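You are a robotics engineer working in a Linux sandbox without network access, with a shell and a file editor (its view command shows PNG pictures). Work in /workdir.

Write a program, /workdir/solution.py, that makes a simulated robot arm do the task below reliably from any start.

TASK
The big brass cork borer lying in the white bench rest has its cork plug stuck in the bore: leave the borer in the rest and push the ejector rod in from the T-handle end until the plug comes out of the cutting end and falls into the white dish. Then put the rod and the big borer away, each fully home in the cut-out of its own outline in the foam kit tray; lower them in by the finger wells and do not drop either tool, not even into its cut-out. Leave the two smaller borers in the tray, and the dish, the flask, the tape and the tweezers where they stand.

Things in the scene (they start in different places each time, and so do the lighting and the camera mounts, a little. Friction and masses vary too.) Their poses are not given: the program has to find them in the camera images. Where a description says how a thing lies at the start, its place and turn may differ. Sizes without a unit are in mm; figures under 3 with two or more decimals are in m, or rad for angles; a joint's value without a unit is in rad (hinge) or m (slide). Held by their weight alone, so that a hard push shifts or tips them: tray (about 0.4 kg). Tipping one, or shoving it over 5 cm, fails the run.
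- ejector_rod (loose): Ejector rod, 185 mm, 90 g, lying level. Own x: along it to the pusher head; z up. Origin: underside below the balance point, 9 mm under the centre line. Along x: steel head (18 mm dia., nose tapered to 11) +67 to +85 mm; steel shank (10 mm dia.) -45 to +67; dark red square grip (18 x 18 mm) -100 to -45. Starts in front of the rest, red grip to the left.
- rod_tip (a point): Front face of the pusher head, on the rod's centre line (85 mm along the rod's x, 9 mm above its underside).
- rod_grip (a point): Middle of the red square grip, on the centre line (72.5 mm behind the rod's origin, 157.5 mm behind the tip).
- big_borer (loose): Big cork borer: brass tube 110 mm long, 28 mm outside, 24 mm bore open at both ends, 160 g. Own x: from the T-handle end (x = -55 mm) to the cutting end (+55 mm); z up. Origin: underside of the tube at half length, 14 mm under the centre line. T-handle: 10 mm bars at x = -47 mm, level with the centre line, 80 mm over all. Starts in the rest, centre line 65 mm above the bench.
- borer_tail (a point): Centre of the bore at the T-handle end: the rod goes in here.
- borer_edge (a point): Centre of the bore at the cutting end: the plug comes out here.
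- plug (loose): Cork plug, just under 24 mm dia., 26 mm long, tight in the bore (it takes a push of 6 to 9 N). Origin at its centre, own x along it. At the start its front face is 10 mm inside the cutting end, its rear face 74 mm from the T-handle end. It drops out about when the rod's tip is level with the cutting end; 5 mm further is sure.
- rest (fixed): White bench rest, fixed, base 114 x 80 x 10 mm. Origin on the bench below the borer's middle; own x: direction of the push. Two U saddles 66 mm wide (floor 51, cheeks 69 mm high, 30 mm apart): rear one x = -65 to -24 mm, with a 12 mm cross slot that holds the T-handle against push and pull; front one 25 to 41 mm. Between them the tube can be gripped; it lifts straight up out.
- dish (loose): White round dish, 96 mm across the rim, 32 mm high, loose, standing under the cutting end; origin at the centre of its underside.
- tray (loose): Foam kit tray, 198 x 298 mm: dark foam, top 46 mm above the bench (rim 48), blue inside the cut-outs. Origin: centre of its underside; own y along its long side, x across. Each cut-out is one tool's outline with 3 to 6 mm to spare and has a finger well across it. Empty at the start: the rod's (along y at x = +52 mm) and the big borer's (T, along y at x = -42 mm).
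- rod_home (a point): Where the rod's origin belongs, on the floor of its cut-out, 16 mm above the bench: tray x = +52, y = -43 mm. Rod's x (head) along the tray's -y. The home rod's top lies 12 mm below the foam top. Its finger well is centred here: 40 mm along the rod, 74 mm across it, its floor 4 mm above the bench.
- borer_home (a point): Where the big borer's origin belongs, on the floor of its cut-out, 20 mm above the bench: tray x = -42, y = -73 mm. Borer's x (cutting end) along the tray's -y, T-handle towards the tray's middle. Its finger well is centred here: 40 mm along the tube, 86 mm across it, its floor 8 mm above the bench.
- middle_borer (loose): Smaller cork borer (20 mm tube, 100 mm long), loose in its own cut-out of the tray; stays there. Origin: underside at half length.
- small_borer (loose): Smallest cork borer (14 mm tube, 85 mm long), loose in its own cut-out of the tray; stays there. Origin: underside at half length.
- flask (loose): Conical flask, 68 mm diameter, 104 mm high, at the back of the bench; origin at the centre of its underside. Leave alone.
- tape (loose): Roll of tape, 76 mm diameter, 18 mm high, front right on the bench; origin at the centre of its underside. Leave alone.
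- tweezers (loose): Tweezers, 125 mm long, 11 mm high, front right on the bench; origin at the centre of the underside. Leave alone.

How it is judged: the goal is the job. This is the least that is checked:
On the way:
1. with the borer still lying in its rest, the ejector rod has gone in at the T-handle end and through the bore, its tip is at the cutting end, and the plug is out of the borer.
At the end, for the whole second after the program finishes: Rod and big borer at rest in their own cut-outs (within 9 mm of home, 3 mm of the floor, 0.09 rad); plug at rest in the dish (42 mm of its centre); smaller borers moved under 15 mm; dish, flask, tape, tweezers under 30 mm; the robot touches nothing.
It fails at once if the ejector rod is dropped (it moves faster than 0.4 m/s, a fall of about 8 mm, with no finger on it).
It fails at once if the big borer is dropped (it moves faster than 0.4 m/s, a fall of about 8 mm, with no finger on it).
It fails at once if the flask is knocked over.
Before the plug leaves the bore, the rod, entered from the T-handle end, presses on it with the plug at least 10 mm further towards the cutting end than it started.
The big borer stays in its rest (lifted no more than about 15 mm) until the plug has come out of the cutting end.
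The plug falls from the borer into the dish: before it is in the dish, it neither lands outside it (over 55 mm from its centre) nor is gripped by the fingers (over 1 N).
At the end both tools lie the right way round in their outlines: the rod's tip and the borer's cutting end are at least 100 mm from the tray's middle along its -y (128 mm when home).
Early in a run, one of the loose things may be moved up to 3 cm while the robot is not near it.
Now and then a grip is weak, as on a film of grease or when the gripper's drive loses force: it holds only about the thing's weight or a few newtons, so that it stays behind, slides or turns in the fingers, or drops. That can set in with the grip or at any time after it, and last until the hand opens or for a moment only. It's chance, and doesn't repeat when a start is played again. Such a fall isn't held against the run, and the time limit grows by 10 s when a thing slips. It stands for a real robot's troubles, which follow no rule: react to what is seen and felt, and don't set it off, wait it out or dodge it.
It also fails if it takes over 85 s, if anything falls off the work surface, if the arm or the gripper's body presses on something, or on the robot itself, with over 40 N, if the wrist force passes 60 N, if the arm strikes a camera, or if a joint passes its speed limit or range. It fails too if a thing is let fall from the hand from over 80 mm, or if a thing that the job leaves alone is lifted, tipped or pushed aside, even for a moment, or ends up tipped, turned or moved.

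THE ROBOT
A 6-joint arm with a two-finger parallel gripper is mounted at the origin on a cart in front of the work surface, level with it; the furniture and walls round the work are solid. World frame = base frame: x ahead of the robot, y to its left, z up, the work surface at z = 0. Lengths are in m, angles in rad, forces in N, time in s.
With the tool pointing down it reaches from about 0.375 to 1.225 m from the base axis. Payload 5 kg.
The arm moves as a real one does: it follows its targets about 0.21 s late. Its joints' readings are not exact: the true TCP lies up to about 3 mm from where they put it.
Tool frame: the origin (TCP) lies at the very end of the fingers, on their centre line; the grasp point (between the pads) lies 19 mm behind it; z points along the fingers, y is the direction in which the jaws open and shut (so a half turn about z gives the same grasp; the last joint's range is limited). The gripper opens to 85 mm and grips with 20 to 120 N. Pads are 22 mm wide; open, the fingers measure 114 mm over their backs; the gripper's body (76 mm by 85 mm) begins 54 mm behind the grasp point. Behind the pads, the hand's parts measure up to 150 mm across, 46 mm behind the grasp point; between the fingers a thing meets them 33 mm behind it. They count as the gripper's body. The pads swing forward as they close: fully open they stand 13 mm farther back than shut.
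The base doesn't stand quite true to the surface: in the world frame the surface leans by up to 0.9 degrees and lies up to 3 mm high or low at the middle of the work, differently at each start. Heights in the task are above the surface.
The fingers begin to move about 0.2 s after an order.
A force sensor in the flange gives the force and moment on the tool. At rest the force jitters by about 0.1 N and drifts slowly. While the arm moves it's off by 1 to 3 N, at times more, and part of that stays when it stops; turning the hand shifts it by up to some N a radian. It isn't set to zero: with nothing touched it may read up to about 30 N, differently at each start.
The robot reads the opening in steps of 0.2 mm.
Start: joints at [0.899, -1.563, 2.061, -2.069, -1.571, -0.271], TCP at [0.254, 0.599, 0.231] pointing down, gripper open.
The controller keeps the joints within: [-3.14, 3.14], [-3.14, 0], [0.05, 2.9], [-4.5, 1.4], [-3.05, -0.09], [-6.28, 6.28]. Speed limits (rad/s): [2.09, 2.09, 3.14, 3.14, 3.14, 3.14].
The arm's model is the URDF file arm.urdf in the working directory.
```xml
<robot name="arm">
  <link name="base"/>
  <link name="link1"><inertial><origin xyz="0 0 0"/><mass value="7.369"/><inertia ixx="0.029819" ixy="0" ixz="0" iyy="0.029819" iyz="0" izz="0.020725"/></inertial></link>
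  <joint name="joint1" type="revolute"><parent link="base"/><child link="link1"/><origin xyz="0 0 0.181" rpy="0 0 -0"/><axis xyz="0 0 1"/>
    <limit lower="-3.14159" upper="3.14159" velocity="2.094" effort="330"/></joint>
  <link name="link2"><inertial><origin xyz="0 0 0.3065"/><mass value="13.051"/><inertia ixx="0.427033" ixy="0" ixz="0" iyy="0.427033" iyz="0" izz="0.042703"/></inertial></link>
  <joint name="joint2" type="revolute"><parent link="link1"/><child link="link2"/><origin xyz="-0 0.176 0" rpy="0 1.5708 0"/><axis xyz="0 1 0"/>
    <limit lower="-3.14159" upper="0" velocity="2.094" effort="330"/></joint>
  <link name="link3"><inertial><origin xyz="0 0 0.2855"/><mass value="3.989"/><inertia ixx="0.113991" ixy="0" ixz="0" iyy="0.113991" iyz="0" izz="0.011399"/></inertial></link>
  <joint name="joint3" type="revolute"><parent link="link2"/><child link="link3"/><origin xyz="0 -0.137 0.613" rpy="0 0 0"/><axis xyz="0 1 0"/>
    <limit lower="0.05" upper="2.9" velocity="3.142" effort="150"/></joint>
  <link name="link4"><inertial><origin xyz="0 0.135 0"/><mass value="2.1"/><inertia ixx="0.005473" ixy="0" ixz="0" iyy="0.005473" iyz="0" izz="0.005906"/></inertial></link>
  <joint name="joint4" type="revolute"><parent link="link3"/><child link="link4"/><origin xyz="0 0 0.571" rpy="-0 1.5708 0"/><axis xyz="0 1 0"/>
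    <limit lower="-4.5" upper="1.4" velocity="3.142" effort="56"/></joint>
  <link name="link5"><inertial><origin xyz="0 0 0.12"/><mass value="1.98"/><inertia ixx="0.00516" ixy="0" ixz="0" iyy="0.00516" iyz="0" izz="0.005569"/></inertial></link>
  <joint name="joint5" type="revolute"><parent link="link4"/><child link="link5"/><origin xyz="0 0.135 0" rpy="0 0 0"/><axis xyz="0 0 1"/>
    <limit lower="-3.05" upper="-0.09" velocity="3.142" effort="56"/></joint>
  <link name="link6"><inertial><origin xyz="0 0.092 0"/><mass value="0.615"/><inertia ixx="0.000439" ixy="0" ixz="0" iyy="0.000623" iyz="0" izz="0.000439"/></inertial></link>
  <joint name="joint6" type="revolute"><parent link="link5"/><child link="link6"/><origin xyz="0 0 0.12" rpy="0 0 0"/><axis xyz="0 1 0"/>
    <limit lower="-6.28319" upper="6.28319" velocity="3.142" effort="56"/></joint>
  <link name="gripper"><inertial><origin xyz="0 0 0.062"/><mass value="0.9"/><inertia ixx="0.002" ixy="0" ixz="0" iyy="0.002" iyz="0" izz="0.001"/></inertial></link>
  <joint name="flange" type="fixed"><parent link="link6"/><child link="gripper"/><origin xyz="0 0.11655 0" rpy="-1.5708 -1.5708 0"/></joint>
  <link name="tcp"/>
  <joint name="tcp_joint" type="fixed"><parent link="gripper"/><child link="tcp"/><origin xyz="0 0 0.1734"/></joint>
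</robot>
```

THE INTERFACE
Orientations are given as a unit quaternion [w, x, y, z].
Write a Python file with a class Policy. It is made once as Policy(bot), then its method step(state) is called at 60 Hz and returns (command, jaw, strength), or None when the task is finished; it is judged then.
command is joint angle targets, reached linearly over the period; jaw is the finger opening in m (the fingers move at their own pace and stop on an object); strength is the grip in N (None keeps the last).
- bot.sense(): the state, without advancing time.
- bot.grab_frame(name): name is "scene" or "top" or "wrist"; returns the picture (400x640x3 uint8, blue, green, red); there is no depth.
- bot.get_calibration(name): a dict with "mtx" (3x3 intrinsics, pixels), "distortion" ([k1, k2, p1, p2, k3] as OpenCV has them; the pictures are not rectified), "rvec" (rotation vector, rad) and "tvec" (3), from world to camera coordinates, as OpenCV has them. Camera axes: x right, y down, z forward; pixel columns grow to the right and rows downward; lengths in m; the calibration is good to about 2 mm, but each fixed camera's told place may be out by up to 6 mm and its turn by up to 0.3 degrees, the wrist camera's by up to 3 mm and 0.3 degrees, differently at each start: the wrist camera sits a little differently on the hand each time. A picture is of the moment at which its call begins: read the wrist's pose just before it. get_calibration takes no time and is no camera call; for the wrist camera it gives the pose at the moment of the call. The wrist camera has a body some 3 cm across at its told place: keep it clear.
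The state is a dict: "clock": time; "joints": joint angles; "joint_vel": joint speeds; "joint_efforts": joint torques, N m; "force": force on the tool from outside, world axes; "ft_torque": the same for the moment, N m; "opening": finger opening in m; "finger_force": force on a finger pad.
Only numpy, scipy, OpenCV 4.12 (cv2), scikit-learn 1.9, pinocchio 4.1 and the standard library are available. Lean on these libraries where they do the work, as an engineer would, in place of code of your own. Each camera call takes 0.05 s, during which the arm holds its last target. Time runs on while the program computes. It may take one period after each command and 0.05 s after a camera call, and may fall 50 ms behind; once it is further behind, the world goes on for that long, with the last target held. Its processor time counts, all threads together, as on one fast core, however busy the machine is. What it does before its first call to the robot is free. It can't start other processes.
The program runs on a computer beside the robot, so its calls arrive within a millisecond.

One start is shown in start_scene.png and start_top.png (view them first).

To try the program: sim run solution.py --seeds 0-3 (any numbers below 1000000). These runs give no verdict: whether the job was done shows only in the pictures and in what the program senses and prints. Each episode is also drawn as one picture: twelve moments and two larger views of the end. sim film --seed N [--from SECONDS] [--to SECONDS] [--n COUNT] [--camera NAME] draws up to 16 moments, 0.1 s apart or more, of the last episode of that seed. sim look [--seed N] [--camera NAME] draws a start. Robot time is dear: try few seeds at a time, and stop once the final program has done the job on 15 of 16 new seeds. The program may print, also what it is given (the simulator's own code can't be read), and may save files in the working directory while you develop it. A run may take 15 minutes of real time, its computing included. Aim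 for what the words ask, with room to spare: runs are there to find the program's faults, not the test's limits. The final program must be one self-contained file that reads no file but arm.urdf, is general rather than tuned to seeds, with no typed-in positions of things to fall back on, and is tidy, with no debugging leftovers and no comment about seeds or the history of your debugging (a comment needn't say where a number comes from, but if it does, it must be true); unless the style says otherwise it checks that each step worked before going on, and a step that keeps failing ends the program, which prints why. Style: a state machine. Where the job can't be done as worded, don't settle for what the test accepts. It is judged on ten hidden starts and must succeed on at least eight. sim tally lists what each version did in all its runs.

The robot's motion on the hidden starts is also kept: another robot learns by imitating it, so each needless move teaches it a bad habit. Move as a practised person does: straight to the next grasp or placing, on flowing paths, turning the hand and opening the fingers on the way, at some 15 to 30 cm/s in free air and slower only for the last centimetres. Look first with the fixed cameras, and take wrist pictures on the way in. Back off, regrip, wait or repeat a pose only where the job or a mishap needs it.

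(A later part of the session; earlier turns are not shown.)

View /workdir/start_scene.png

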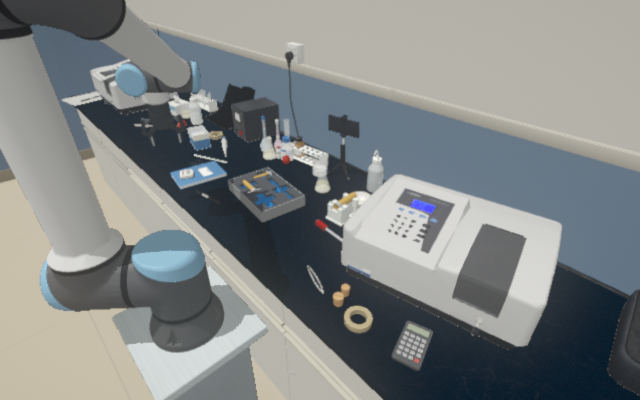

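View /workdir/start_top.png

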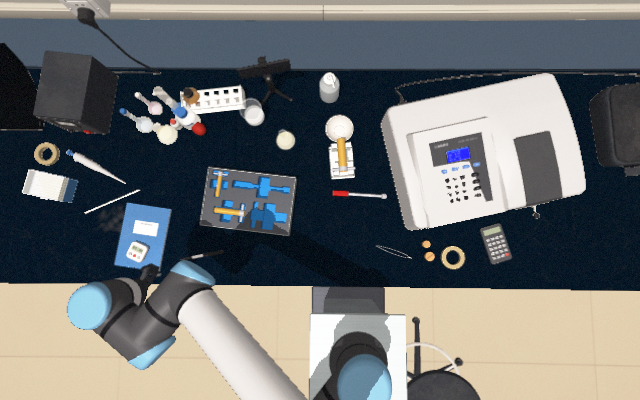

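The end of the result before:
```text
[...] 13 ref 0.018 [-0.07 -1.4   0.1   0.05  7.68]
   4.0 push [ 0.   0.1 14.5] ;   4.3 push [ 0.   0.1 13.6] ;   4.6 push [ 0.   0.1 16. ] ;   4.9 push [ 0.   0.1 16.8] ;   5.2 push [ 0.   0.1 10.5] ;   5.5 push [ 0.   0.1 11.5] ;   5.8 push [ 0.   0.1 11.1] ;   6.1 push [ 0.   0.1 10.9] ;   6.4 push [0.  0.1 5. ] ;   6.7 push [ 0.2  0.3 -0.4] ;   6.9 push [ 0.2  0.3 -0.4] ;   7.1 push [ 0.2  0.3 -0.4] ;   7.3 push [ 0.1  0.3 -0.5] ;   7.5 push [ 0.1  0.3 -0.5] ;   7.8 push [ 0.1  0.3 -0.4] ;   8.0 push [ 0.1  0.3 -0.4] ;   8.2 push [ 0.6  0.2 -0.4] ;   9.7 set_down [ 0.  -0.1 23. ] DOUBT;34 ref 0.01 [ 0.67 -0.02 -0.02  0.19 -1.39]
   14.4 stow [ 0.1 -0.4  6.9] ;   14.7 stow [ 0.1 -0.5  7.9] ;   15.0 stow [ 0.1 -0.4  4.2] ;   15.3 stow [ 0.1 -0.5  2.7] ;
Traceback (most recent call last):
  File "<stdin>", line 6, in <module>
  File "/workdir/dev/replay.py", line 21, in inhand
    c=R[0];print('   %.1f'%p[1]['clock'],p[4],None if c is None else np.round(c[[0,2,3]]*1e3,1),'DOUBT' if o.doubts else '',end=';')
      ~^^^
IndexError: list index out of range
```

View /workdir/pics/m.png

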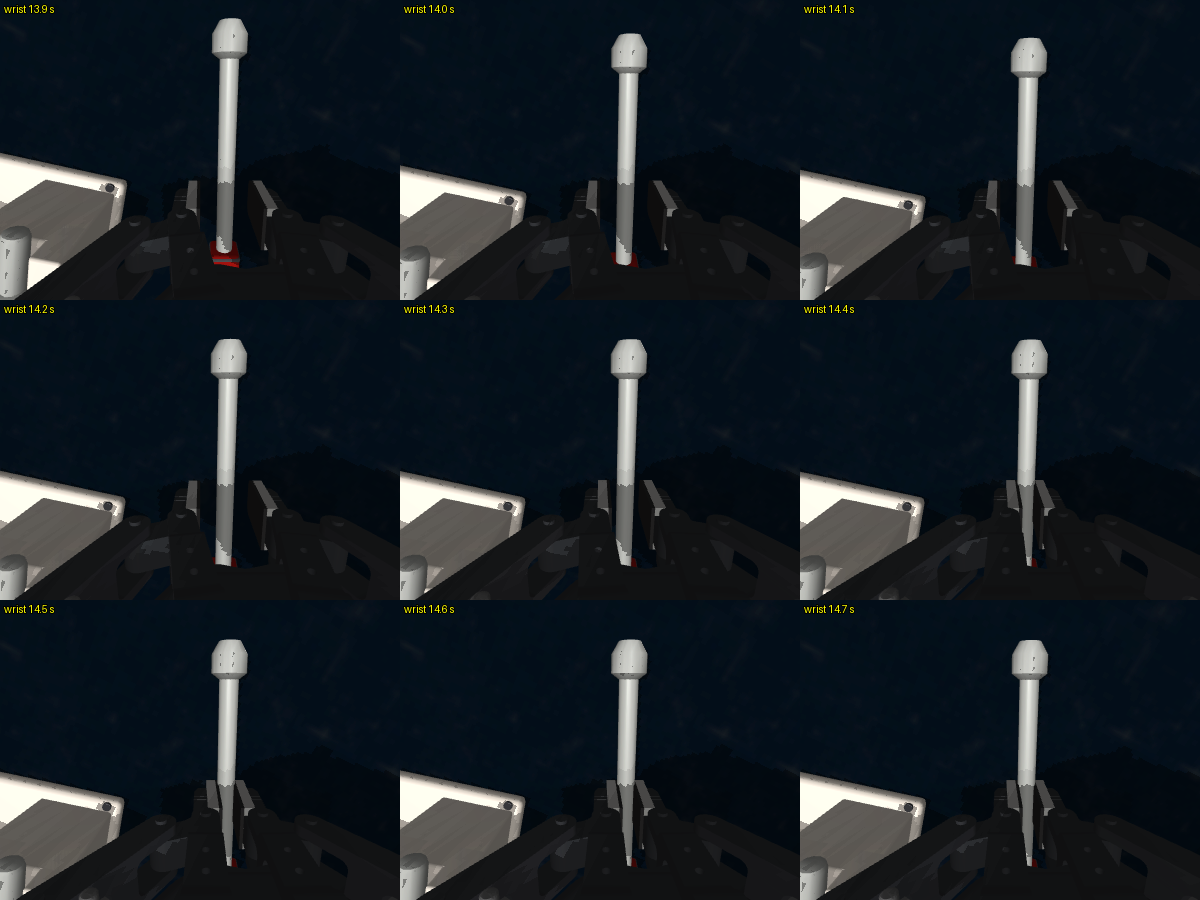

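```bash
cd /workdir && sed -i "s/        c=R\[0\];/        if not R:print('   blend',end=';');continue\n        c=R[0];/" dev/replay.py && python - <<E
from dev.replay import *
L,P=load('71813')
v=np.array([l[0]['joint_vel'] for l in L])/[2.09,2.09,3.14,3.14,3.14,3.14];t=np.array([l[0]['clock'] for l in L])
print([(float(round(t[abs(v[:,j]).argmax()],2)),float(round(abs(v[:,j]).max(),2))) for j in range(6)])
inhand(P)
trace(L,12.3,13.2,4);trace(L,14.1,14.8,1)
for p in P[-4:]:print(p[1]['clock'],p[4],scene(p).pose(S.ROD)[:3,3]*1e3,scene(p).mean[6:9]*1e3)
E
```

```text
[(1.69, 0.27), (2.82, 0.3), (2.76, 0.25), (2.76, 0.77), (2.76, 0.15), (10.52, 0.5)]
13 ref 0.018 [-0.3  -1.05  0.06  0.01  3.24]
   4.1 push [ 0.   0.  12.9] ;   4.4 push [ 0.   0.  12.7] ;   4.7 push [-0.   0.1 14.1] ;   5.0 push [-0.   0.1 15.6] ;   5.3 push [-0.   0.1 14.4] ;   5.6 push [ 0.   0.1 12.6] ;   5.9 push [ 0.   0.1 12.2] ;   6.2 push [-0.   0.1 12.1] ;   6.5 push [ 0.   0.1 11.9] ;   6.8 push [ 0.3  0.1 -0.3] ;   7.0 push [ 0.3  0.2 -0.4] ;   7.2 push [ 0.3  0.2 -0.4] ;   7.4 push [ 0.2  0.2 -0.4] ;   7.6 push [ 0.2  0.2 -0.4] ;   7.8 push [ 0.2  0.2 -0.4] ;   8.0 push [ 0.3  0.2 -0.4] ;   8.2 push [ 0.5 -0.5  0.9] ;   9.8 set_down [ 0.  -0.1 35.8] DOUBT;34 ref 0.01 [ 1.09 -0.27 -0.   -0.04  0.25]

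12.31 set_down [495.9 100.8  15.2] -1.11 v6 [0. 0. 0.] [0. 0. 0.] 14.8 87
12.38 set_down [495.9 100.8  14.7] -1.11 v8 [0.1 0.5 0.1] [ 0.    0.   -0.01] 14.8 87
12.44 set_down [495.9 100.8  14.3] -1.11 v6 [-0.2 -0.2  0.1] [ 0.01  0.   -0.01] 14.8 87
12.51 set_down [495.9 100.8  13.8] -1.11 v8 [-0.3 -0.4  0.1] [-0.    0.01  0.  ] 14.8 87
12.57 set_down [495.9 100.8  13.3] -1.11 v7 [ 0.2 -0.   0.2] [ 0.   -0.   -0.03] 14.8 87
12.64 set_down [495.9 100.8  12.9] -1.11 v7 [-0.2 -0.1 -0.2] [ 0.   -0.01  0.  ] 14.8 87
12.71 set_down [495.9 100.8  12.4] -1.11 v7 [ 0.1 -0.2  0.2] [-0.02  0.01 -0.02] 14.8 87
12.78 set_down [495.9 100.8  11.9] -1.11 v8 [-0.4 -0.6  0.2] [-0.05  0.   -0.01] 14.8 87
12.84 set_down [495.9 100.8  11.5] -1.11 v6 [-0.7 -0.3  0.8] [-0.04  0.02 -0.  ] 14.8 87
12.91 set_down [496.1 100.8  11.1] -1.11 v5 [-1.7  0.3  7.3] [ 0.16  0.3  -0.01] 14.8 88
12.97 set_down [496.2 100.8  11.1] -1.11 v1 [-2.   0.3  7.3] [ 0.09  0.37 -0.02] 14.8 88
13.04 set_down [496.2 100.8  11.2] -1.11 v2 [-1.  -0.3  4.9] [-0.01  0.05 -0.  ] 14.8 87
13.11 set_down [496.1 100.8  11.2] -1.11 v5 [-0.4 -0.5  0.8] [-0.07 -0.03  0.  ] 18.4 10
13.18 pick [496.  100.8  11.2] -1.11 v2 [-0.4 -0.7  1. ] [-0.06 -0.04 -0.01] 27.8 0
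14.11 pick [525.9  36.2  -0.6] -1.11 v10 [0. 0. 0.] [0. 0. 0.] 29.1 0
14.12 pick [526.   36.   -0.7] -1.11 v8 [ 0.1 -0.3 -0.1] [-0.01  0.02  0.02] 29.1 0
14.14 pick [526.   35.9  -0.8] -1.11 v6 [ 0.1 -0.1  0.3] [ 0.01  0.01 -0.  ] 29.1 0
14.16 pick [526.   35.8  -0.9] -1.11 v5 [ 0.2 -0.3 -0. ] [ 0.02  0.02 -0.01] 29.1 0
14.18 pick [526.   35.8  -0.9] -1.11 v4 [ 0.1 -0.3 -0.1] [-0.    0.02 -0.  ] 29.1 0
14.19 pick [526.1  35.7  -1. ] -1.11 v4 [ 0.2  0.1 -0.2] [0.   0.03 0.  ] 29.1 0
14.21 pick [526.1  35.7  -1. ] -1.11 v4 [ 0.3 -0.3 -0.3] [ 0.    0.02 -0.01] 29.1 0
14.22 pick [526.1  35.6  -1. ] -1.11 v3 [ 0.3 -0.  -0.2] [0.   0.02 0.01] 29.1 0
14.24 pick [526.1  35.6  -1. ] -1.11 v2 [ 0.2 -0.2 -0.5] [ 0.01  0.02 -0.01] 27.6 0
14.26 pick [526.1  35.6  -1. ] -1.11 v2 [ 0.  -0.1 -0.5] [0.02 0.03 0.  ] 25.5 0
14.28 pick [526.1  35.6  -1. ] -1.11 v1 [ 0.1 -0.1 -0.2] [ 0.    0.03 -0.01] 23.0 0
14.29 pick [526.1  35.5  -1. ] -1.11 v2 [ 0.3 -0.2 -0.4] [0.02 0.01 0.01] 20.7 0
14.31 pick [526.1  35.5  -1. ] -1.11 v2 [ 0.4 -0.1 -0.3] [ 0.02  0.02 -0.01] 18.2 0
14.32 pick [526.1  35.5  -1.1] -1.11 v6 [-3.8 -1.8  5.3] [-0.58  1.43 -0.02] 15.7 3
14.34 pick [526.1  35.4  -1.1] -1.11 v13 [-12.7  -6.1  15.8] [-1.83  4.19 -0.02] 13.4 8
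14.36 pick [525.9  35.3  -1.1] -1.11 v7 [-21.5 -10.5  28. ] [-2.74  6.18 -0.02] 10.9 16
14.38 pick [525.7  35.2  -1.1] -1.11 v6 [-20.9  -5.8  38.9] [-1.8   6.5  -0.05] 8.6 36
14.39 pick [525.7  35.2  -1. ] -1.11 v3 [-16.5  -5.8  23. ] [-1.72  5.14 -0.02] 8.4 39
14.41 pick [525.7  35.2  -1. ] -1.11 v1 [-15.7  -6.1  21.7] [-1.64  4.94 -0.05] 8.4 39
8.725 push [552.41  43.72  -1.86] [-2.28 -2.24  9.94]
9.825 set_down [552.39  43.71  -1.84] [-2.29 -2.45 10.19]
13.1917 pick [528.24  35.91  -1.54] [-2.29 -2.45 10.19]
14.425 pick [526.14  35.47  -2.07] [-2.5  -0.76  9.41]
```

```bash
cd /workdir && python - <<E
from dev.replay import *
for n in sorted(glob.glob('/workdir/data/run_*'))[::-1][:45]:
    try:L,P=load(n)
    except Exception: continue
    if not P or len(P[0][5])<30:continue
    out=[]
    for i in range(1,len(L)-40):
        if L[i][2]==0 and L[i-1][2]>0:
            seg=[l[0] for l in L[i:i+40]];f0=np.mean([s['force'] for s in seg[:8]],0);w=min(s['opening'] for s in seg[:36])
            if w>.02:continue
            lim=.0112 if w<.012 else .0192
            pre=[s['force'][2]-f0[2] for s in seg if s['opening']>lim];post=[s['force'][2]-f0[2] for s in seg if s['opening']<=lim and s['finger_force']>20]
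            if post:out.append('%s w%.1f pre%.0f peak%.0f held%.0f'%('shank' if w<.012 else 'grip',w*1e3,max(pre),max(post),post[min(4,len(post)-1)]))
    print(n[-6:],' | '.join(out[:3]))
E
```

```text
_71813 grip w16.3 pre2 peak17 held10
_63307 grip w15.7 pre4 peak13 held8 | shank w8.2 pre0 peak9 held4
_67500 
_85013 grip w15.5 pre1 peak31 held11 | shank w7.9 pre0 peak6 held3
_76890 grip w15.9 pre5 peak32 held14 | shank w8.2 pre10 peak21 held10
_70351 grip w15.9 pre6 peak29 held13 | shank w8.2 pre9 peak18 held7
_43960 grip w15.7 pre0 peak34 held11 | shank w8.2 pre1 peak8 held4 | shank w8.2 pre1 peak10 held6
6_9475 grip w15.7 pre0 peak30 held11 | shank w7.9 pre0 peak7 held3
_33234 grip w15.7 pre0 peak24 held8 | shank w7.9 pre0 peak7 held2
_85264 grip w15.5 pre1 peak29 held13 | shank w7.9 pre1 peak7 held3
_25240 grip w15.7 pre0 peak33 held12 | shank w8.2 pre1 peak7 held4
_94130 grip w15.5 pre0 peak19 held9 | shank w7.9 pre1 peak7 held4
_10262 grip w15.7 pre1 peak24 held9 | shank w7.9 pre1 peak7 held3
5_1859 
_98581 grip w15.7 pre0 peak37 held12 | shank w7.9 pre0 peak8 held4
_22978 grip w15.7 pre1 peak27 held10 | shank w7.9 pre0 peak8 held3
_87760 grip w15.7 pre1 peak32 held11 | shank w7.9 pre1 peak7 held3
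_71164 grip w15.7 pre0 peak25 held8 | shank w7.9 pre0 peak7 held3 | shank w7.9 pre0 peak3 held1
_63848 grip w15.7 pre1 peak31 held11 | shank w7.9 pre1 peak7 held3
_39802 grip w15.7 pre1 peak25 held10 | shank w7.9 pre0 peak6 held2
_84734 grip w15.7 pre1 peak35 held12 | grip w15.5 pre1 peak37 held15 | shank w7.9 pre0 peak7 held4
_45042 grip w15.7 pre1 peak27 held11 | shank w8.2 pre0 peak3 held2 | shank w7.9 pre0 peak9 held3
_76554 grip w15.9 pre1 peak29 held10 | grip w15.7 pre0 peak2 held2 | shank w8.2 pre12 peak12 held7
_61183 grip w15.5 pre4 peak14 held8 | shank w7.9 pre1 peak10 held4
_81503 grip w15.9 pre1 peak26 held14 | shank w8.2 pre1 peak9 held5 | shank w7.9 pre0 peak2 held1
_73172 grip w15.7 pre1 peak25 held9 | shank w7.9 pre1 peak7 held3
_57582 grip w15.7 pre1 peak27 held11
5_5057 grip w15.5 pre21 peak10 held2 | shank w7.9 pre1 peak9 held4
_77675 grip w15.7 pre1 peak28 held11
_69579 grip w15.7 pre1 peak30 held10 | shank w7.9 pre0 peak6 held3
_61322 grip w15.7 pre1 peak25 held9 | shank w7.9 pre1 peak7 held3
_53638 grip w15.7 pre1 peak26 held8 | shank w7.9 pre0 peak6 held3
5_7341 grip w15.7 pre0 peak22 held7 | shank w7.9 pre1 peak6 held2
_31650 grip w15.7 pre0 peak22 held6 | shank w7.9 pre0 peak7 held2 | shank w7.9 pre0 peak8 held3
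_23703 grip w15.7 pre0 peak29 held9 | grip w15.5 pre0 peak2 held2 | shank w8.2 pre0 peak7 held3
_15799 grip w15.7 pre0 peak32 held9 | shank w7.9 pre0 peak7 held4
```

```bash
cd /workdir && python - <<'E'
s=open('solution.py').read()
def rep(a,b):
    global s
    assert s.count(a)==1,a;s=s.replace(a,b)
rep("ROD_AXIS, 0.0075, 0.018","ROD_AXIS, 0.007, 0.018")
rep("ROD_AXIS, 0.008, 0.010","ROD_AXIS, 0.0068, 0.010")
rep("self.bench_height(hand) + 0.5 * MM - hand[2, 3], 0.0)) @","self.bench_height(hand) + 2 * MM - hand[2, 3], 0.0)) @")
rep("    TURN_RATE = 1.4\n","    TURN_RATE, TILT_RATE = 1.4, 0.7\n")
rep("""        cruise = max(length / speed, np.linalg.norm(change[3:]) / self.TURN_RATE, 0.1)
""","""        cruise = max(length / speed, abs(change[3]) / self.TURN_RATE,
                     np.linalg.norm(change[4:]) / self.TILT_RATE, 0.1)
""")
rep("""            away = 0.006 * back[:3, 3] / max(np.linalg.norm(back[:3, 3]), 1e-6)
""","""            away = 0.006 * back[:3, 3] / max(np.linalg.norm(back[:3, 3]), 1e-6)
            away[2] = max(away[2], 0.0)
""")
rep("""            lift = max(ready[2, 3] - self.goal[2, 3], 0.03)
            yield from self.move(raised(self.goal, lift), BRISK, look=self.watch_grip)
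""","""            yield from self.rise_to(max(ready[2, 3], self.goal[2, 3] + 0.03), BRISK, self.watch_grip)
""")
rep("""                yield from self.move(raised(self.goal, height - self.goal[2, 3]), BRISK)
""","""                yield from self.rise_to(height, BRISK)
""")
rep("""        yield from self.move(raised(self.goal, carry - self.goal[2, 3]),
                             0.22 if self.tool is ROD else 0.1, look=self.watch_grip)
""","""        yield from self.rise_to(carry, 0.22 if self.tool is ROD else 0.1, self.watch_grip)
""")
rep("""            yield from self.move(raised(self.goal, 0.13 - self.goal[2, 3]), 0.2)
""","""            yield from self.rise_to(0.13, 0.2)
""")
rep("""    def move(self, target,""",'''    def rise_to(self, height, speed, look=None):
        """Go straight up. A fresh grip lets go of its preload then, which is no bump."""
        yield from self.move(raised(self.goal, height - self.goal[2, 3]), speed, limit=np.inf, look=look)

    def move(self, target,''')
rep("""        change = self.shift_in_hand(self.picture("wrist"), (2 * MM, 1.5 * MM, 0.3 * MM, 0.003, 0.02))
""","""        dip = 0.003 + 0.04 * abs(lying[1, 2])      # a leaning hand rolls the grip up onto a corner
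        change = self.shift_in_hand(self.picture("wrist"), (2 * MM, 1.5 * MM, 0.3 * MM, dip, 0.02))
""")
open('solution.py','w').write(s)
E
awk 'length>112' solution.py; sed -i 's/abs(r\[3\])>.02/abs(r[3])>.012/' dev/dbg.py
sim run dev/dbg.py --seeds 500,9,405 | grep -v drawn; python - <<E
from dev.replay import *
for n in sorted(glob.glob('/workdir/data/run_*'))[-3:]:
  L,P=load(n);peaks(L)
E
```

```text
seed 500: ran (25.42 s, 0.1 s of it while the program computed)
  peaks (forces smoothed over 0.04 s; joint_speed as a share of its limit): {'wrist_N': 13.04, 'joint_speed': 0.74}
  printed:
    0.00 survey rod sc 
    /workdir/data/run_1799226772_35795
    0.22 pick rod sc 
      grasp [462.59 267.76   6.55] [-1.51  0.02 -0.5 ] bench -4.1
    3.82 push rod sc [ -1.31   1.96  -0.44  -2.83  -2.63  -0.29  -2.94 -12.24   0.09]
      4.18 inhand [ 0.01 -0.06  0.07 13.32 -1.9 ]
      4.48 inhand [ 0.01 -0.08  0.07 12.62 -1.55]
      4.78 inhand [ 0.01 -0.08  0.09 15.02 -0.42]
      5.08 inhand [ 0.   -0.13  0.1  16.44  0.07]
      rest [616.68  -2.35  50.19] 96.79788537111276 top [-0.31  3.24 -0.82 -4.05 -0.84 -0.13  7.55]
      5.68 inhand [ 0.01 -0.19  0.1  13.87  2.86]
    8.78 withdraw rod sc 
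    9.82 set_down rod sc 
      9.88 inhand [ 0.05  0.09 -0.08 25.19 -6.87]
      9.88 inhand [  1.3    0.1   -0.27 -43.14  -0.91]
      touch dz 4.01
    12.82 pick rod sc 
      grasp [431.16 186.02  -1.14] [-1.12 -0.01 -0.  ] bench -3.3
    14.12 stow rod sc 
      touch dz -0.26
    17.60 pick borer sc 
      borer in rest frame [1.04 1.37 1.11] 2.873193971291973
      grasp [614.59  -1.14  53.27] [ 0.1  -0.01 -0.  ] bench 0.2
    19.95 stow borer sc 
      touch dz -0.31
    Done at 24.1 s: plug in the dish, rod and borer home.
seed 9: ran (27.93 s, 0.2 s of it while the program computed)
  peaks (forces smoothed over 0.04 s; joint_speed as a share of its limit): {'wrist_N': 9.54, 'joint_speed': 0.58}
  printed:
    0.00 survey rod sc 
    /workdir/data/run_1799226772_27068
    0.23 pick rod sc 
      grasp [540.72 115.33   7.23] [-1.41  0.07 -0.4 ] bench -2.2
    3.82 push rod sc [-1.41  0.11  0.8  -1.24 -2.38  0.63 -2.43 -0.66  8.34]
      4.78 inhand [-0.   -0.07  0.08 13.22  1.23]
      5.08 inhand [-0.   -0.06  0.08 14.07  1.46]
      5.38 inhand [-0.01 -0.13  0.1  13.84  2.39]
      rest [638.85 118.62  47.95] 229.33171070339534 top [ 1.33  3.2  -1.52 -3.13  0.53 -1.78  4.44]
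    8.78 withdraw rod sc 
    9.82 set_down rod sc 
      9.88 inhand [ 0.04  0.23 -0.12 36.69 -6.82]
      9.88 inhand [  0.42   0.08  -2.65 -24.64  -1.75]
      touch dz 0.97
    13.13 pick rod sc 
      grasp [526.06  35.65  -0.34] [-1.11  0.    0.01] bench -2.5
      14.43 inhand [ 1.33 -0.18 -0.01  0.13 -0.53]
    14.43 stow rod sc 
      touch dz -2.50
    18.6 s, STOW: the rod is not seated in its cut-out
    18.85 find rod sc 
    19.82 pick borer sc 
      borer in rest frame [ 0.01 -0.43  0.77] 1.9736274729238905
      grasp [636.06 117.52  50.75] [ 0.23 -0.    0.01] bench -2.4
    22.35 stow borer sc 
      touch dz -0.63
    Done at 26.6 s: plug in the dish, rod and borer home.
seed 405: ran (29.5 s, 0.17 s of it while the program computed)
  peaks (forces smoothed over 0.04 s; joint_speed as a share of its limit): {'wrist_N': 12.36, 'joint_speed': 0.6}
  printed:
    0.00 survey rod sc 
    /workdir/data/run_1799226771_58958
    0.23 pick rod sc 
      grasp [540.97 152.45  -2.69] [-1.75 -0.   -0.01] bench -4.7
    3.83 push rod sc [-1.16  0.18  1.15 -0.92 -1.49  0.47 -4.46 -0.35 -5.72]
      rest [665.27  25.97  47.07] -55.3231192043989 top [-4.12  0.07  0.67 -0.32 -4.5   2.46 11.02]
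    8.79 withdraw rod sc 
    9.82 set_down rod sc 
      touch dz -0.03
    12.61 pick rod sc 
      grasp [527.47  81.39  -3.06] [-1.76  0.   -0.  ] bench -5.2
      13.91 inhand [ 1.22 -0.41 -0.02  0.31 -0.94]
    13.91 stow rod sc 
      15.71 inhand [ 0.5  -0.11 -1.21 34.85 -2.06]
      touch dz -1.21
    17.73 pick borer sc 
      borer in rest frame [ 0.72 -0.68  1.04] 2.3507546258601435
      grasp [662.94  25.41  50.09] [-0.05  0.   -0.01] bench -3.0
    20.26 stow borer sc 
      20.41 weak True 22.5
      20.62 inhand [ 0.39  0.18 -4.61  8.53 -0.25]
    20.8 s, STOW: the borer has left the fingers
    21.12 find borer sc 
      21.14 weak False 0.0
    22.04 pick borer sc 
      borer in rest frame [ 0.62 -0.92  1.7 ] -3.290789876701648
      grasp [662.82  25.19  50.75] [-0.06 -0.   -0.01] bench -2.3
    23.75 stow borer sc 
      25.33 inhand [  0.19   0.08   1.19 -12.08   0.01]
      25.63 inhand [  0.19   0.08   1.13 -12.07  -0.04]
      25.83 inhand [  0.15   0.09   1.2  -14.9   -0.09]
      touch dz -1.03
    Done at 28.2 s: plug in the dish, rod and borer home.
3 run
peaks [(3.73, 'pick', 24), (12.36, 'set_down', 17), (13.79, 'pick', 11), (20.16, 'pick', 20), (23.65, 'pick', 20), (27.05, 'stow', 11)]
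peaks [(3.72, 'pick', 16), (17.78, 'stow', 9), (22.25, 'pick', 23), (25.5, 'stow', 14)]
peaks [(3.72, 'pick', 13), (12.55, 'set_down', 15), (16.85, 'stow', 9), (19.83, 'pick', 21), (22.97, 'stow', 11)]
```

```bash
cd /workdir && python - <<E
from dev.replay import *
L,P=load('27068');sheet(P,15.4,19.9,cols=3,k=1)
trace(L,17.0,18.2,4)
for i,p in enumerate(P[:-1]):
    if 15.4<p[1]['clock']<19.9:
        s=scene(P[i+1]);print(i,p[1]['clock'],p[4],s.pose(S.TRAY)[:3,3]*1e3,s.mean[6:9]*1e3)
        if p[1]['finger_force']<2:
            v=view(p);home=s.pose(S.TRAY)@S.HOMES[S.ROD];c=S.inverse(s.camera(v))
            e,_,ed=S.fit_edges(v,S.ROD.edges,lambda e:c@home@S.frame(e[:3],(0,*e[3:])),np.zeros(5),np.diag(np.square([4e-3]*3+[.05,.05])),exposure=2*s.mean[30]);print('   ',e*1e3,len(ed))
from dev.maha import runs
for n,L,P in runs(50):
  for i,p in enumerate(P[:-1]):
    if p[4]=='stow' and P[i+1][4]!='stow' and p[1]['finger_force']<2 and .02<p[1]['opening']<.035:
        s=scene(P[i+1]);v=view(p);home=s.pose(S.TRAY)@S.HOMES[S.ROD];c=S.inverse(s.camera(v))
        e,_,ed=S.fit_edges(v,S.ROD.edges,lambda e:c@home@S.frame(e[:3],(0,*e[3:])),np.zeros(5),np.diag(np.square([4e-3]*3+[.05,.05])),exposure=2*s.mean[30]);print(n[-6:],e*1e3,len(ed))
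E
```

View /workdir/pics/m.png

```text
17.00 stow [557.5 343.5  21. ] -1.48 v37 [0. 0. 0.] [0. 0. 0.] 8.2 40
17.07 stow [557.4 343.5  19.1] -1.48 v19 [0.2 0.5 0.8] [-0.01 -0.02  0.01] 8.2 40
17.13 stow [557.5 343.6  18.2] -1.48 v10 [1.1 0.2 1.4] [ 0.   -0.02  0.01] 8.2 40
17.20 stow [557.5 343.6  17.6] -1.48 v9 [0.6 0.7 1.1] [-0.   -0.01  0.02] 8.2 40
17.27 stow [557.5 343.6  17.1] -1.48 v8 [0.5 0.7 0.9] [-0.01 -0.01  0.01] 8.2 40
17.33 stow [557.5 343.6  16.6] -1.48 v7 [0.7 0.4 1. ] [-0.01 -0.01  0.01] 8.2 40
17.40 stow [557.5 343.6  16.1] -1.48 v7 [1.  0.6 1.5] [ 0.  0. -0.] 8.2 40
17.47 stow [557.5 343.6  15.6] -1.48 v6 [1.1 0.7 2.1] [ 0.01 -0.    0.02] 8.2 40
17.53 stow [557.5 343.6  15.2] -1.48 v6 [1.1 0.3 1.6] [ 0.01 -0.01  0.01] 8.2 40
17.60 stow [557.5 343.6  14.7] -1.48 v8 [0.5 0.4 2. ] [ 0.02 -0.01  0.01] 8.2 40
17.67 stow [557.5 343.6  14.2] -1.48 v8 [0.6 0.5 2. ] [ 0.   -0.    0.01] 8.2 40
17.73 stow [557.5 343.6  13.8] -1.48 v7 [0.8 0.8 2.5] [ 0.01 -0.    0.01] 8.2 40
17.80 stow [557.8 343.6  13.6] -1.48 v4 [-0.8  0.3 10.3] [-0.17  0.41  0.01] 8.2 41
17.87 stow [557.8 343.7  13.6] -1.48 v1 [-0.7  0.5  7.9] [-0.1   0.26 -0.  ] 8.2 41
17.93 stow [557.8 343.7  13.7] -1.48 v1 [0.9 1.  5.5] [ 0.03 -0.12  0.01] 8.2 40
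18.00 stow [557.6 343.6  13.6] -1.48 v6 [0.6 0.7 3. ] [ 0.01 -0.01  0.  ] 14.0 0
18.07 stow [557.6 343.6  13.6] -1.48 v1 [0.9 0.5 2.9] [ 0.02 -0.02 -0.  ] 23.8 0
18.13 stow [557.5 343.6  13.7] -1.48 v4 [0.5 0.6 2.7] [ 0.03 -0.02  0.01] 25.9 0
18.20 stow [557.4 343.5  14.6] -1.48 v28 [0.4 0.9 1.7] [ 0.01 -0.04  0.01] 25.9 0
38 15.6667 stow [501.67 380.48  -1.84] [-2.66  0.85  7.8 ]
39 15.9833 stow [501.67 380.48  -1.84] [-2.66  0.85  7.8 ]
40 16.2833 stow [501.71 380.22  -1.58] [-2.32 -0.96 10.13]
41 18.5 stow [501.88 380.13  -1.46] [-2.12 -2.44 11.54]
    [  0.23  -0.45  -4.35  80.11 -11.15] 64
42 19.7667 find [501.88 380.13  -1.45] [-2.12 -2.39 11.59]
    [ 0.13 -0.43  1.21 44.91 -3.73] 125
_35795 [-0.32 -0.28 -2.35 41.26 -4.31] 65
_27068 [  0.23  -0.45  -4.35  80.11 -11.15] 64
_58958 [ -0.29  -0.96  -1.92  28.1  -10.91] 63
_85013 [ 0.52  0.12 -2.26 42.47 -4.49] 61
6_9475 [ 0.34 -0.19 -0.57  2.16 -1.73] 63
_33234 [ 0.06 -0.03 -0.67  7.13 -1.04] 63
_85264 [-0.11 -0.02 -0.18  7.38  0.75] 63
_25240 [-0.25 -0.26 -1.43  0.41  1.62] 64
_10262 [-0.02 -0.   -0.05 34.13 -1.95] 65
_98581 [ 0.12 -0.25 -1.09 -2.56 -0.8 ] 63
_22978 [ 0.03 -0.06 -1.13 -0.63  0.89] 63
_63848 [ 1.18 -0.01 -0.99 16.78 -1.55] 60
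_39802 [-0.05 -0.19  0.53 32.41 -4.46] 61
_39802 [0. 0. 0. 0. 0.] 0
_84734 [-3.83 -0.36 -3.33 69.98 -7.76] 65
_45042 [ 0.41 -0.17 -3.33 51.47 -8.89] 65
_81503 [ 0.02 -0.1  -0.77 20.36  1.18] 62
_73172 [-0.02  0.2  -0.76 29.62 -1.41] 63
_73172 [-0.01  0.81 -0.97 13.35  2.1 ] 21
_69579 [ 0.2   0.   -2.33 33.74 -1.57] 63
_61322 [ 0.12 -0.05 -3.   52.23 -5.  ] 65
_53638 [-0.79 -0.05 -1.8  70.26 -4.13] 63
5_7341 [ 0.04  0.03 -1.72 24.3   0.4 ] 63
_31650 [ 0.04  0.16 -0.46  2.58 -0.17] 61
_23703 [ 0.03  0.21 -0.2   0.43  4.23] 61
_15799 [  3.26   0.43   1.96 -48.73   2.2 ] 54
```

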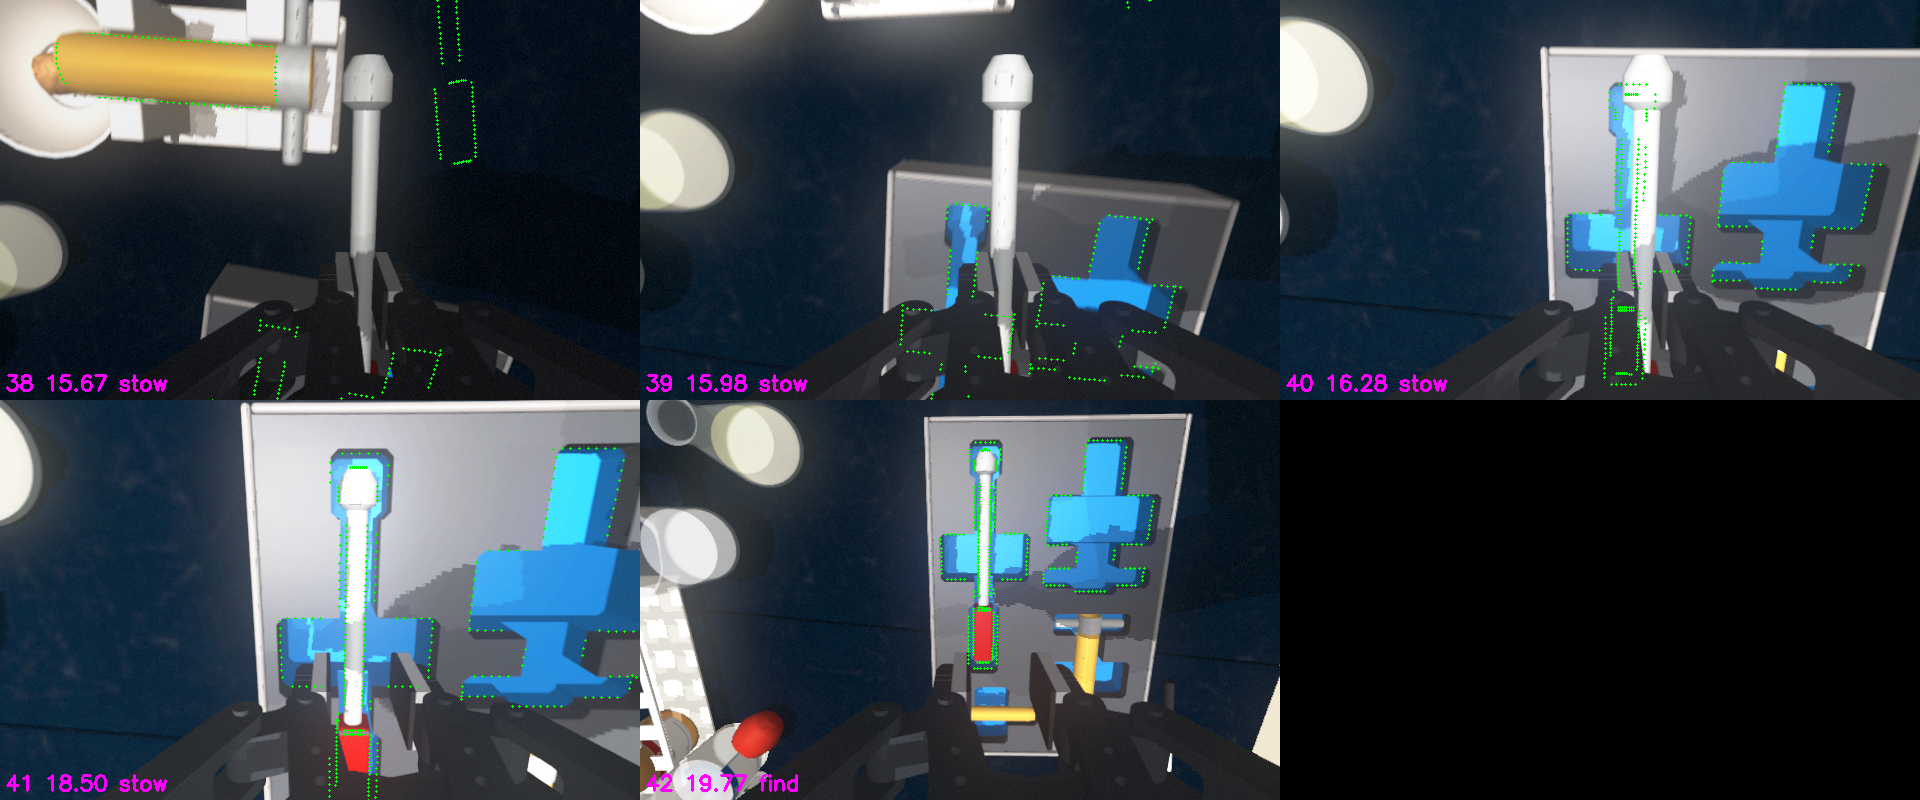

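```bash
cd /workdir && python - <<'E'
s=open('solution.py').read()
def rep(a,b):
    global s
    assert s.count(a)==1,a;s=s.replace(a,b)
rep("""        dip = 0.003 + 0.04 * abs(lying[1, 2])      # a leaning hand rolls the grip up onto a corner
""","")
rep("0.3 * MM, dip, 0.02))","0.3 * MM, 0.003, 0.02))")
rep("""        return len(edges) >= 25 and np.all(np.abs(error) < [8 * MM, 6 * MM, 5 * MM, 0.08, 0.08])
""","""        error[2] = max(error[2], 0.0)      # it cannot lie below the floor
        return len(edges) >= 25 and np.all(np.abs(error) < [8 * MM, 6 * MM, 4 * MM, 0.12, 0.08])
""")
rep("raised(pose, -3.5 * MM), TOUCH","raised(pose, -5 * MM), TOUCH")
rep('''        """Lay the tool back where it lay flat if the hand is still there, else on the bench."""''',
    '''        """Lay the tool back if the hand is still there and had room, else on a free part of the bench."""''')
rep("""        if self.scene.level[self.tool] and np.linalg.norm((self.hand - self.picked_at)[:2, 3]) < 0.006:
""","""        upright = self.scene.level[self.tool] and -self.picked_at[2, 2] > np.cos(0.15)
        if upright and np.linalg.norm((self.hand - self.picked_at)[:2, 3]) < 0.006:
""")
open('solution.py','w').write(s)
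E
awk 'length>112' solution.py; md5sum solution.py; sim run solution.py --seeds 600-603 | grep -v drawn && python -m dev.ends 600 601 602 603
```

View /workdir/pics/m.png

```text
0ff91251d27e13226f079fa760dc9a72  solution.py
seed 600: ran (28.77 s, 0.17 s of it while the program computed)
  peaks (forces smoothed over 0.04 s; joint_speed as a share of its limit): {'wrist_N': 13.07, 'joint_speed': 0.57}
  printed:
    20.4 s, STOW: the borer has left the fingers
    Done at 27.5 s: plug in the dish, rod and borer home.
seed 601: ran (25.84 s, 0.11 s of it while the program computed)
  peaks (forces smoothed over 0.04 s; joint_speed as a share of its limit): {'wrist_N': 14.45, 'joint_speed': 0.62}
  printed:
    Done at 24.5 s: plug in the dish, rod and borer home.
seed 602: ran (23.97 s, 0.12 s of it while the program computed)
  peaks (forces smoothed over 0.04 s; joint_speed as a share of its limit): {'wrist_N': 15.31, 'joint_speed': 0.61}
  printed:
    Done at 22.7 s: plug in the dish, rod and borer home.
seed 603: ran (31.47 s, 0.11 s of it while the program computed)
  peaks (forces smoothed over 0.04 s; joint_speed as a share of its limit): {'wrist_N': 42.59, 'joint_speed': 0.59}
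  printed:
    6.0 s, PUSH: ran into something
    Done at 30.2 s: plug in the dish, rod and borer home.
4 run
```

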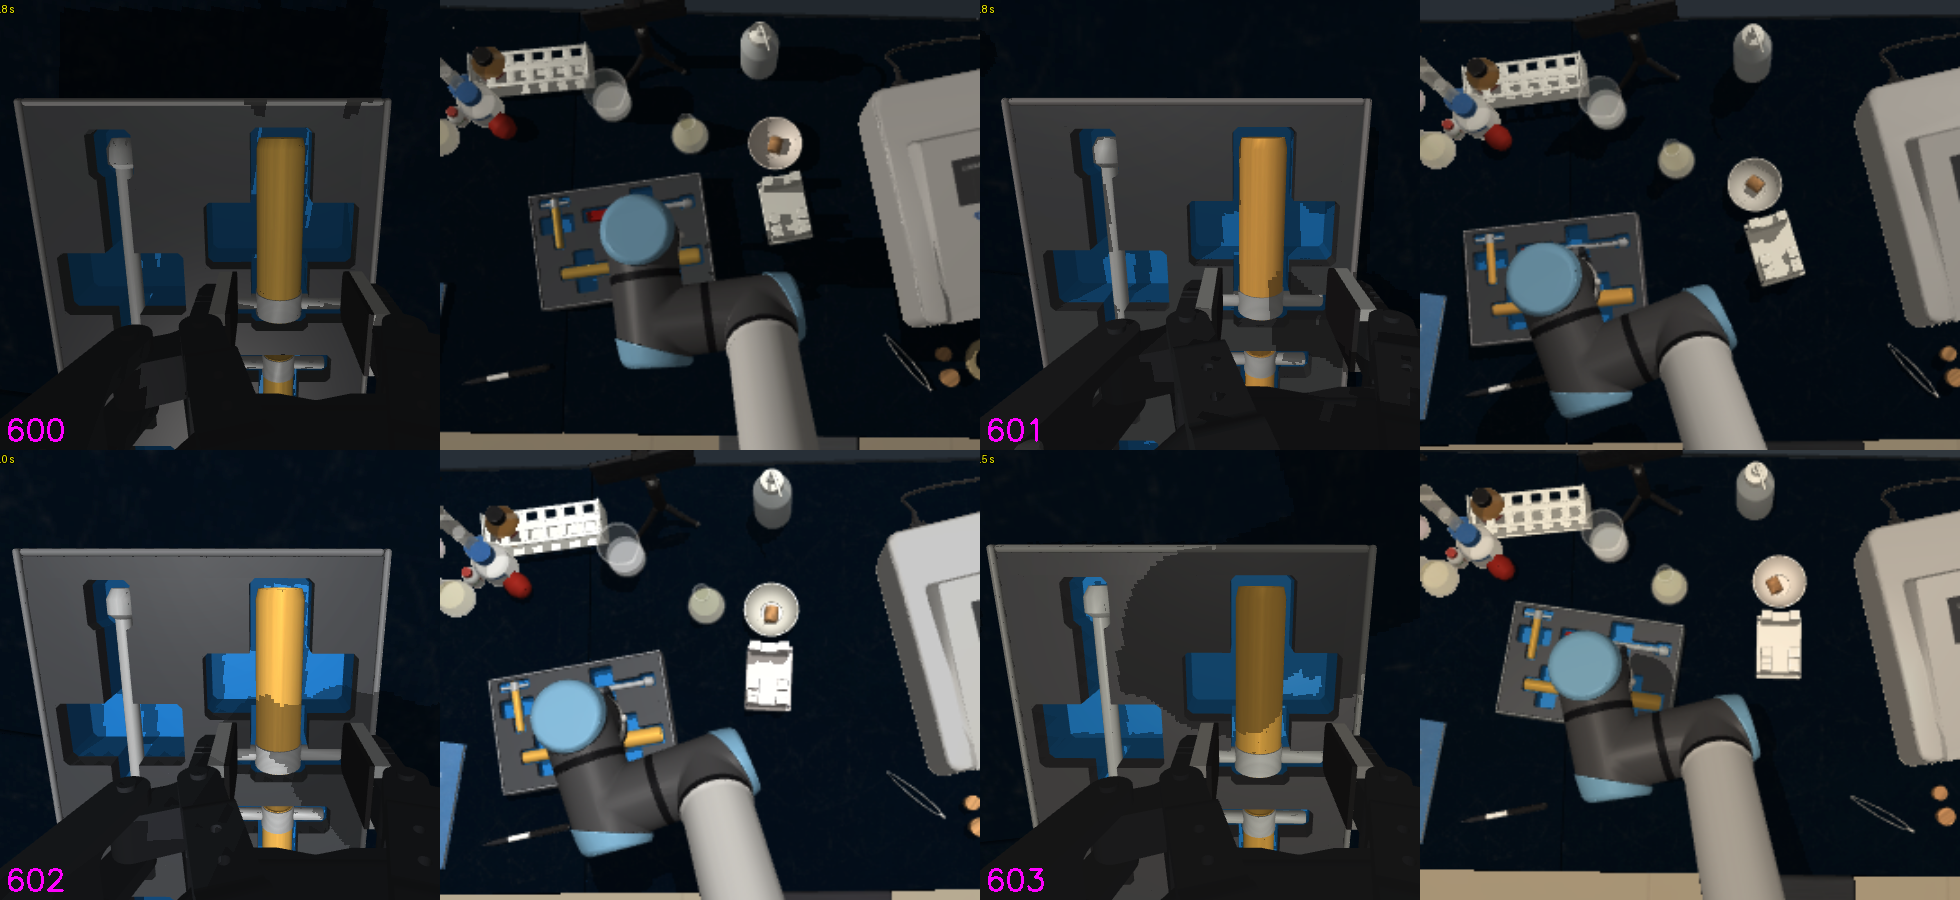

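```bash
cd /workdir && sim film --seed 603 --from 4.6 --to 7.6 --n 16 --camera wrist; cp $(ls -t pics/part_*_603.png | head -1) pics/m.png; sim run dev/dbg.py --seeds 603 | grep -v drawn; python - <<E
from dev.replay import *
L,P=load();peaks(L);trace(L,5.4,6.7,3)
E
```

View /workdir/pics/m.png

```text
picture: /workdir/pics/part_7_603.png
seed 603: ran (25.14 s, 0.09 s of it while the program computed)
  peaks (forces smoothed over 0.04 s; joint_speed as a share of its limit): {'wrist_N': 13.1, 'joint_speed': 0.59}
  printed:
    0.00 survey rod sc 
    /workdir/data/run_1799227347_48661
    0.21 pick rod sc 
      grasp [516.69  90.48   0.62] [-1.42  0.01  0.  ] bench -1.4
    3.81 push rod sc [ 0.47  0.19  1.02  0.28 -1.41 -1.97 -1.04  9.75  4.87]
      rest [651.75  53.97  48.61] -5.227169003952962 top [ 4.49  0.2  -0.52 -0.85  4.36  0.83  0.39]
    8.57 withdraw rod sc 
    9.61 set_down rod sc 
      touch dz -0.04
    12.16 pick rod sc 
      grasp [524.07  18.15  -0.48] [-1.36  0.01  0.  ] bench -2.6
    13.44 stow rod sc 
      touch dz -0.14
    17.23 pick borer sc 
      borer in rest frame [ 0.82 -0.17  0.35] -0.7533800322298413
      grasp [649.59  53.78  50.97] [-0.01  0.01  0.  ] bench -2.1
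    19.66 stow borer sc 
      touch dz -0.31
    Done at 23.8 s: plug in the dish, rod and borer home.
1 run
peaks [(3.71, 'pick', 29), (11.91, 'set_down', 16), (19.56, 'pick', 24), (22.73, 'stow', 12)]
5.41 push [414.6  64.   57.1] -0.13 v70 [0. 0. 0.] [0. 0. 0.] 15.7 88
5.46 push [415.   60.9  57.1] -0.09 v56 [-0.  -0.8 -0.3] [0.03 0.04 0.03] 15.7 88
5.51 push [415.9  58.5  57.1] -0.05 v46 [0.1 0.1 0.9] [0.   0.01 0.01] 15.7 88
5.56 push [417.3  57.   57.1] -0.03 v39 [-0.2 -0.4  1.3] [0.01 0.02 0.  ] 15.7 88
5.61 push [418.9  56.1  57.1] -0.02 v37 [-0.6  0.3  0.9] [ 0.03 -0.01  0.01] 15.7 88
5.71 push [422.7  55.4  57.1] -0.01 v38 [ 0.3 -0.1  1.2] [ 0.05 -0.01  0.01] 15.7 88
5.76 push [424.6  55.2  57.1] -0.01 v39 [ 0.6 -1.1  1.6] [ 0.09 -0.02  0.01] 15.7 88
5.81 push [426.5  55.2  57.1] -0.01 v40 [ 1.  -0.5  1.2] [0.09 0.01 0.03] 15.7 88
5.86 push [428.5  55.1  57.1] -0.01 v41 [-0.4 -0.9  1.1] [ 0.1  -0.01  0.03] 15.7 88
5.91 push [430.5  55.1  57. ] -0.01 v40 [-1.  -0.7  0.6] [ 0.13 -0.05  0.02] 15.7 88
6.01 push [434.6  55.   57. ] -0.01 v39 [-1.1 -0.4  1.9] [ 0.06 -0.04 -0.02] 15.7 88
6.06 push [436.5  55.   57. ] -0.01 v39 [-0.3 -0.   1.5] [ 0.07 -0.02  0.  ] 15.7 88
6.11 push [438.5  55.   57. ] -0.01 v40 [-0.6  0.3  0.6] [ 0.1  -0.02  0.  ] 15.7 88
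6.16 push [440.5  55.   57. ] -0.01 v40 [-0.9  0.5  0.8] [ 0.08 -0.   -0.  ] 15.7 88
6.21 push [442.7  55.   57. ] -0.01 v48 [-1.5  0.   0.7] [ 0.07  0.01 -0.  ] 15.7 88
6.31 push [448.7  55.   57. ] -0.01 v67 [-0.6 -0.9  1. ] [ 0.09 -0.02  0.03] 15.7 88
6.36 push [452.5  54.9  57. ] -0.01 v84 [-1.4 -0.3  0.8] [0.09 0.05 0.02] 15.7 88
6.41 push [457.1  54.9  57. ] -0.01 v99 [0.1 0.2 1.2] [0.08 0.02 0.01] 15.7 88
6.46 push [462.3  54.8  57. ] -0.01 v104 [-0.3  0.1  1.6] [0.08 0.02 0.03] 15.7 88
6.51 push [467.6  54.8  57. ] -0.01 v110 [-0.4 -0.4  1.9] [ 0.11 -0.01  0.01] 15.7 88
6.61 push [478.6  54.7  57. ] -0.01 v106 [-1.6 -0.8  1.5] [ 0.07 -0.07  0.01] 15.7 88
6.66 push [483.9  54.7  57. ] -0.01 v108 [-0.9 -1.  -0. ] [ 0.11 -0.02  0.01] 15.7 88
```

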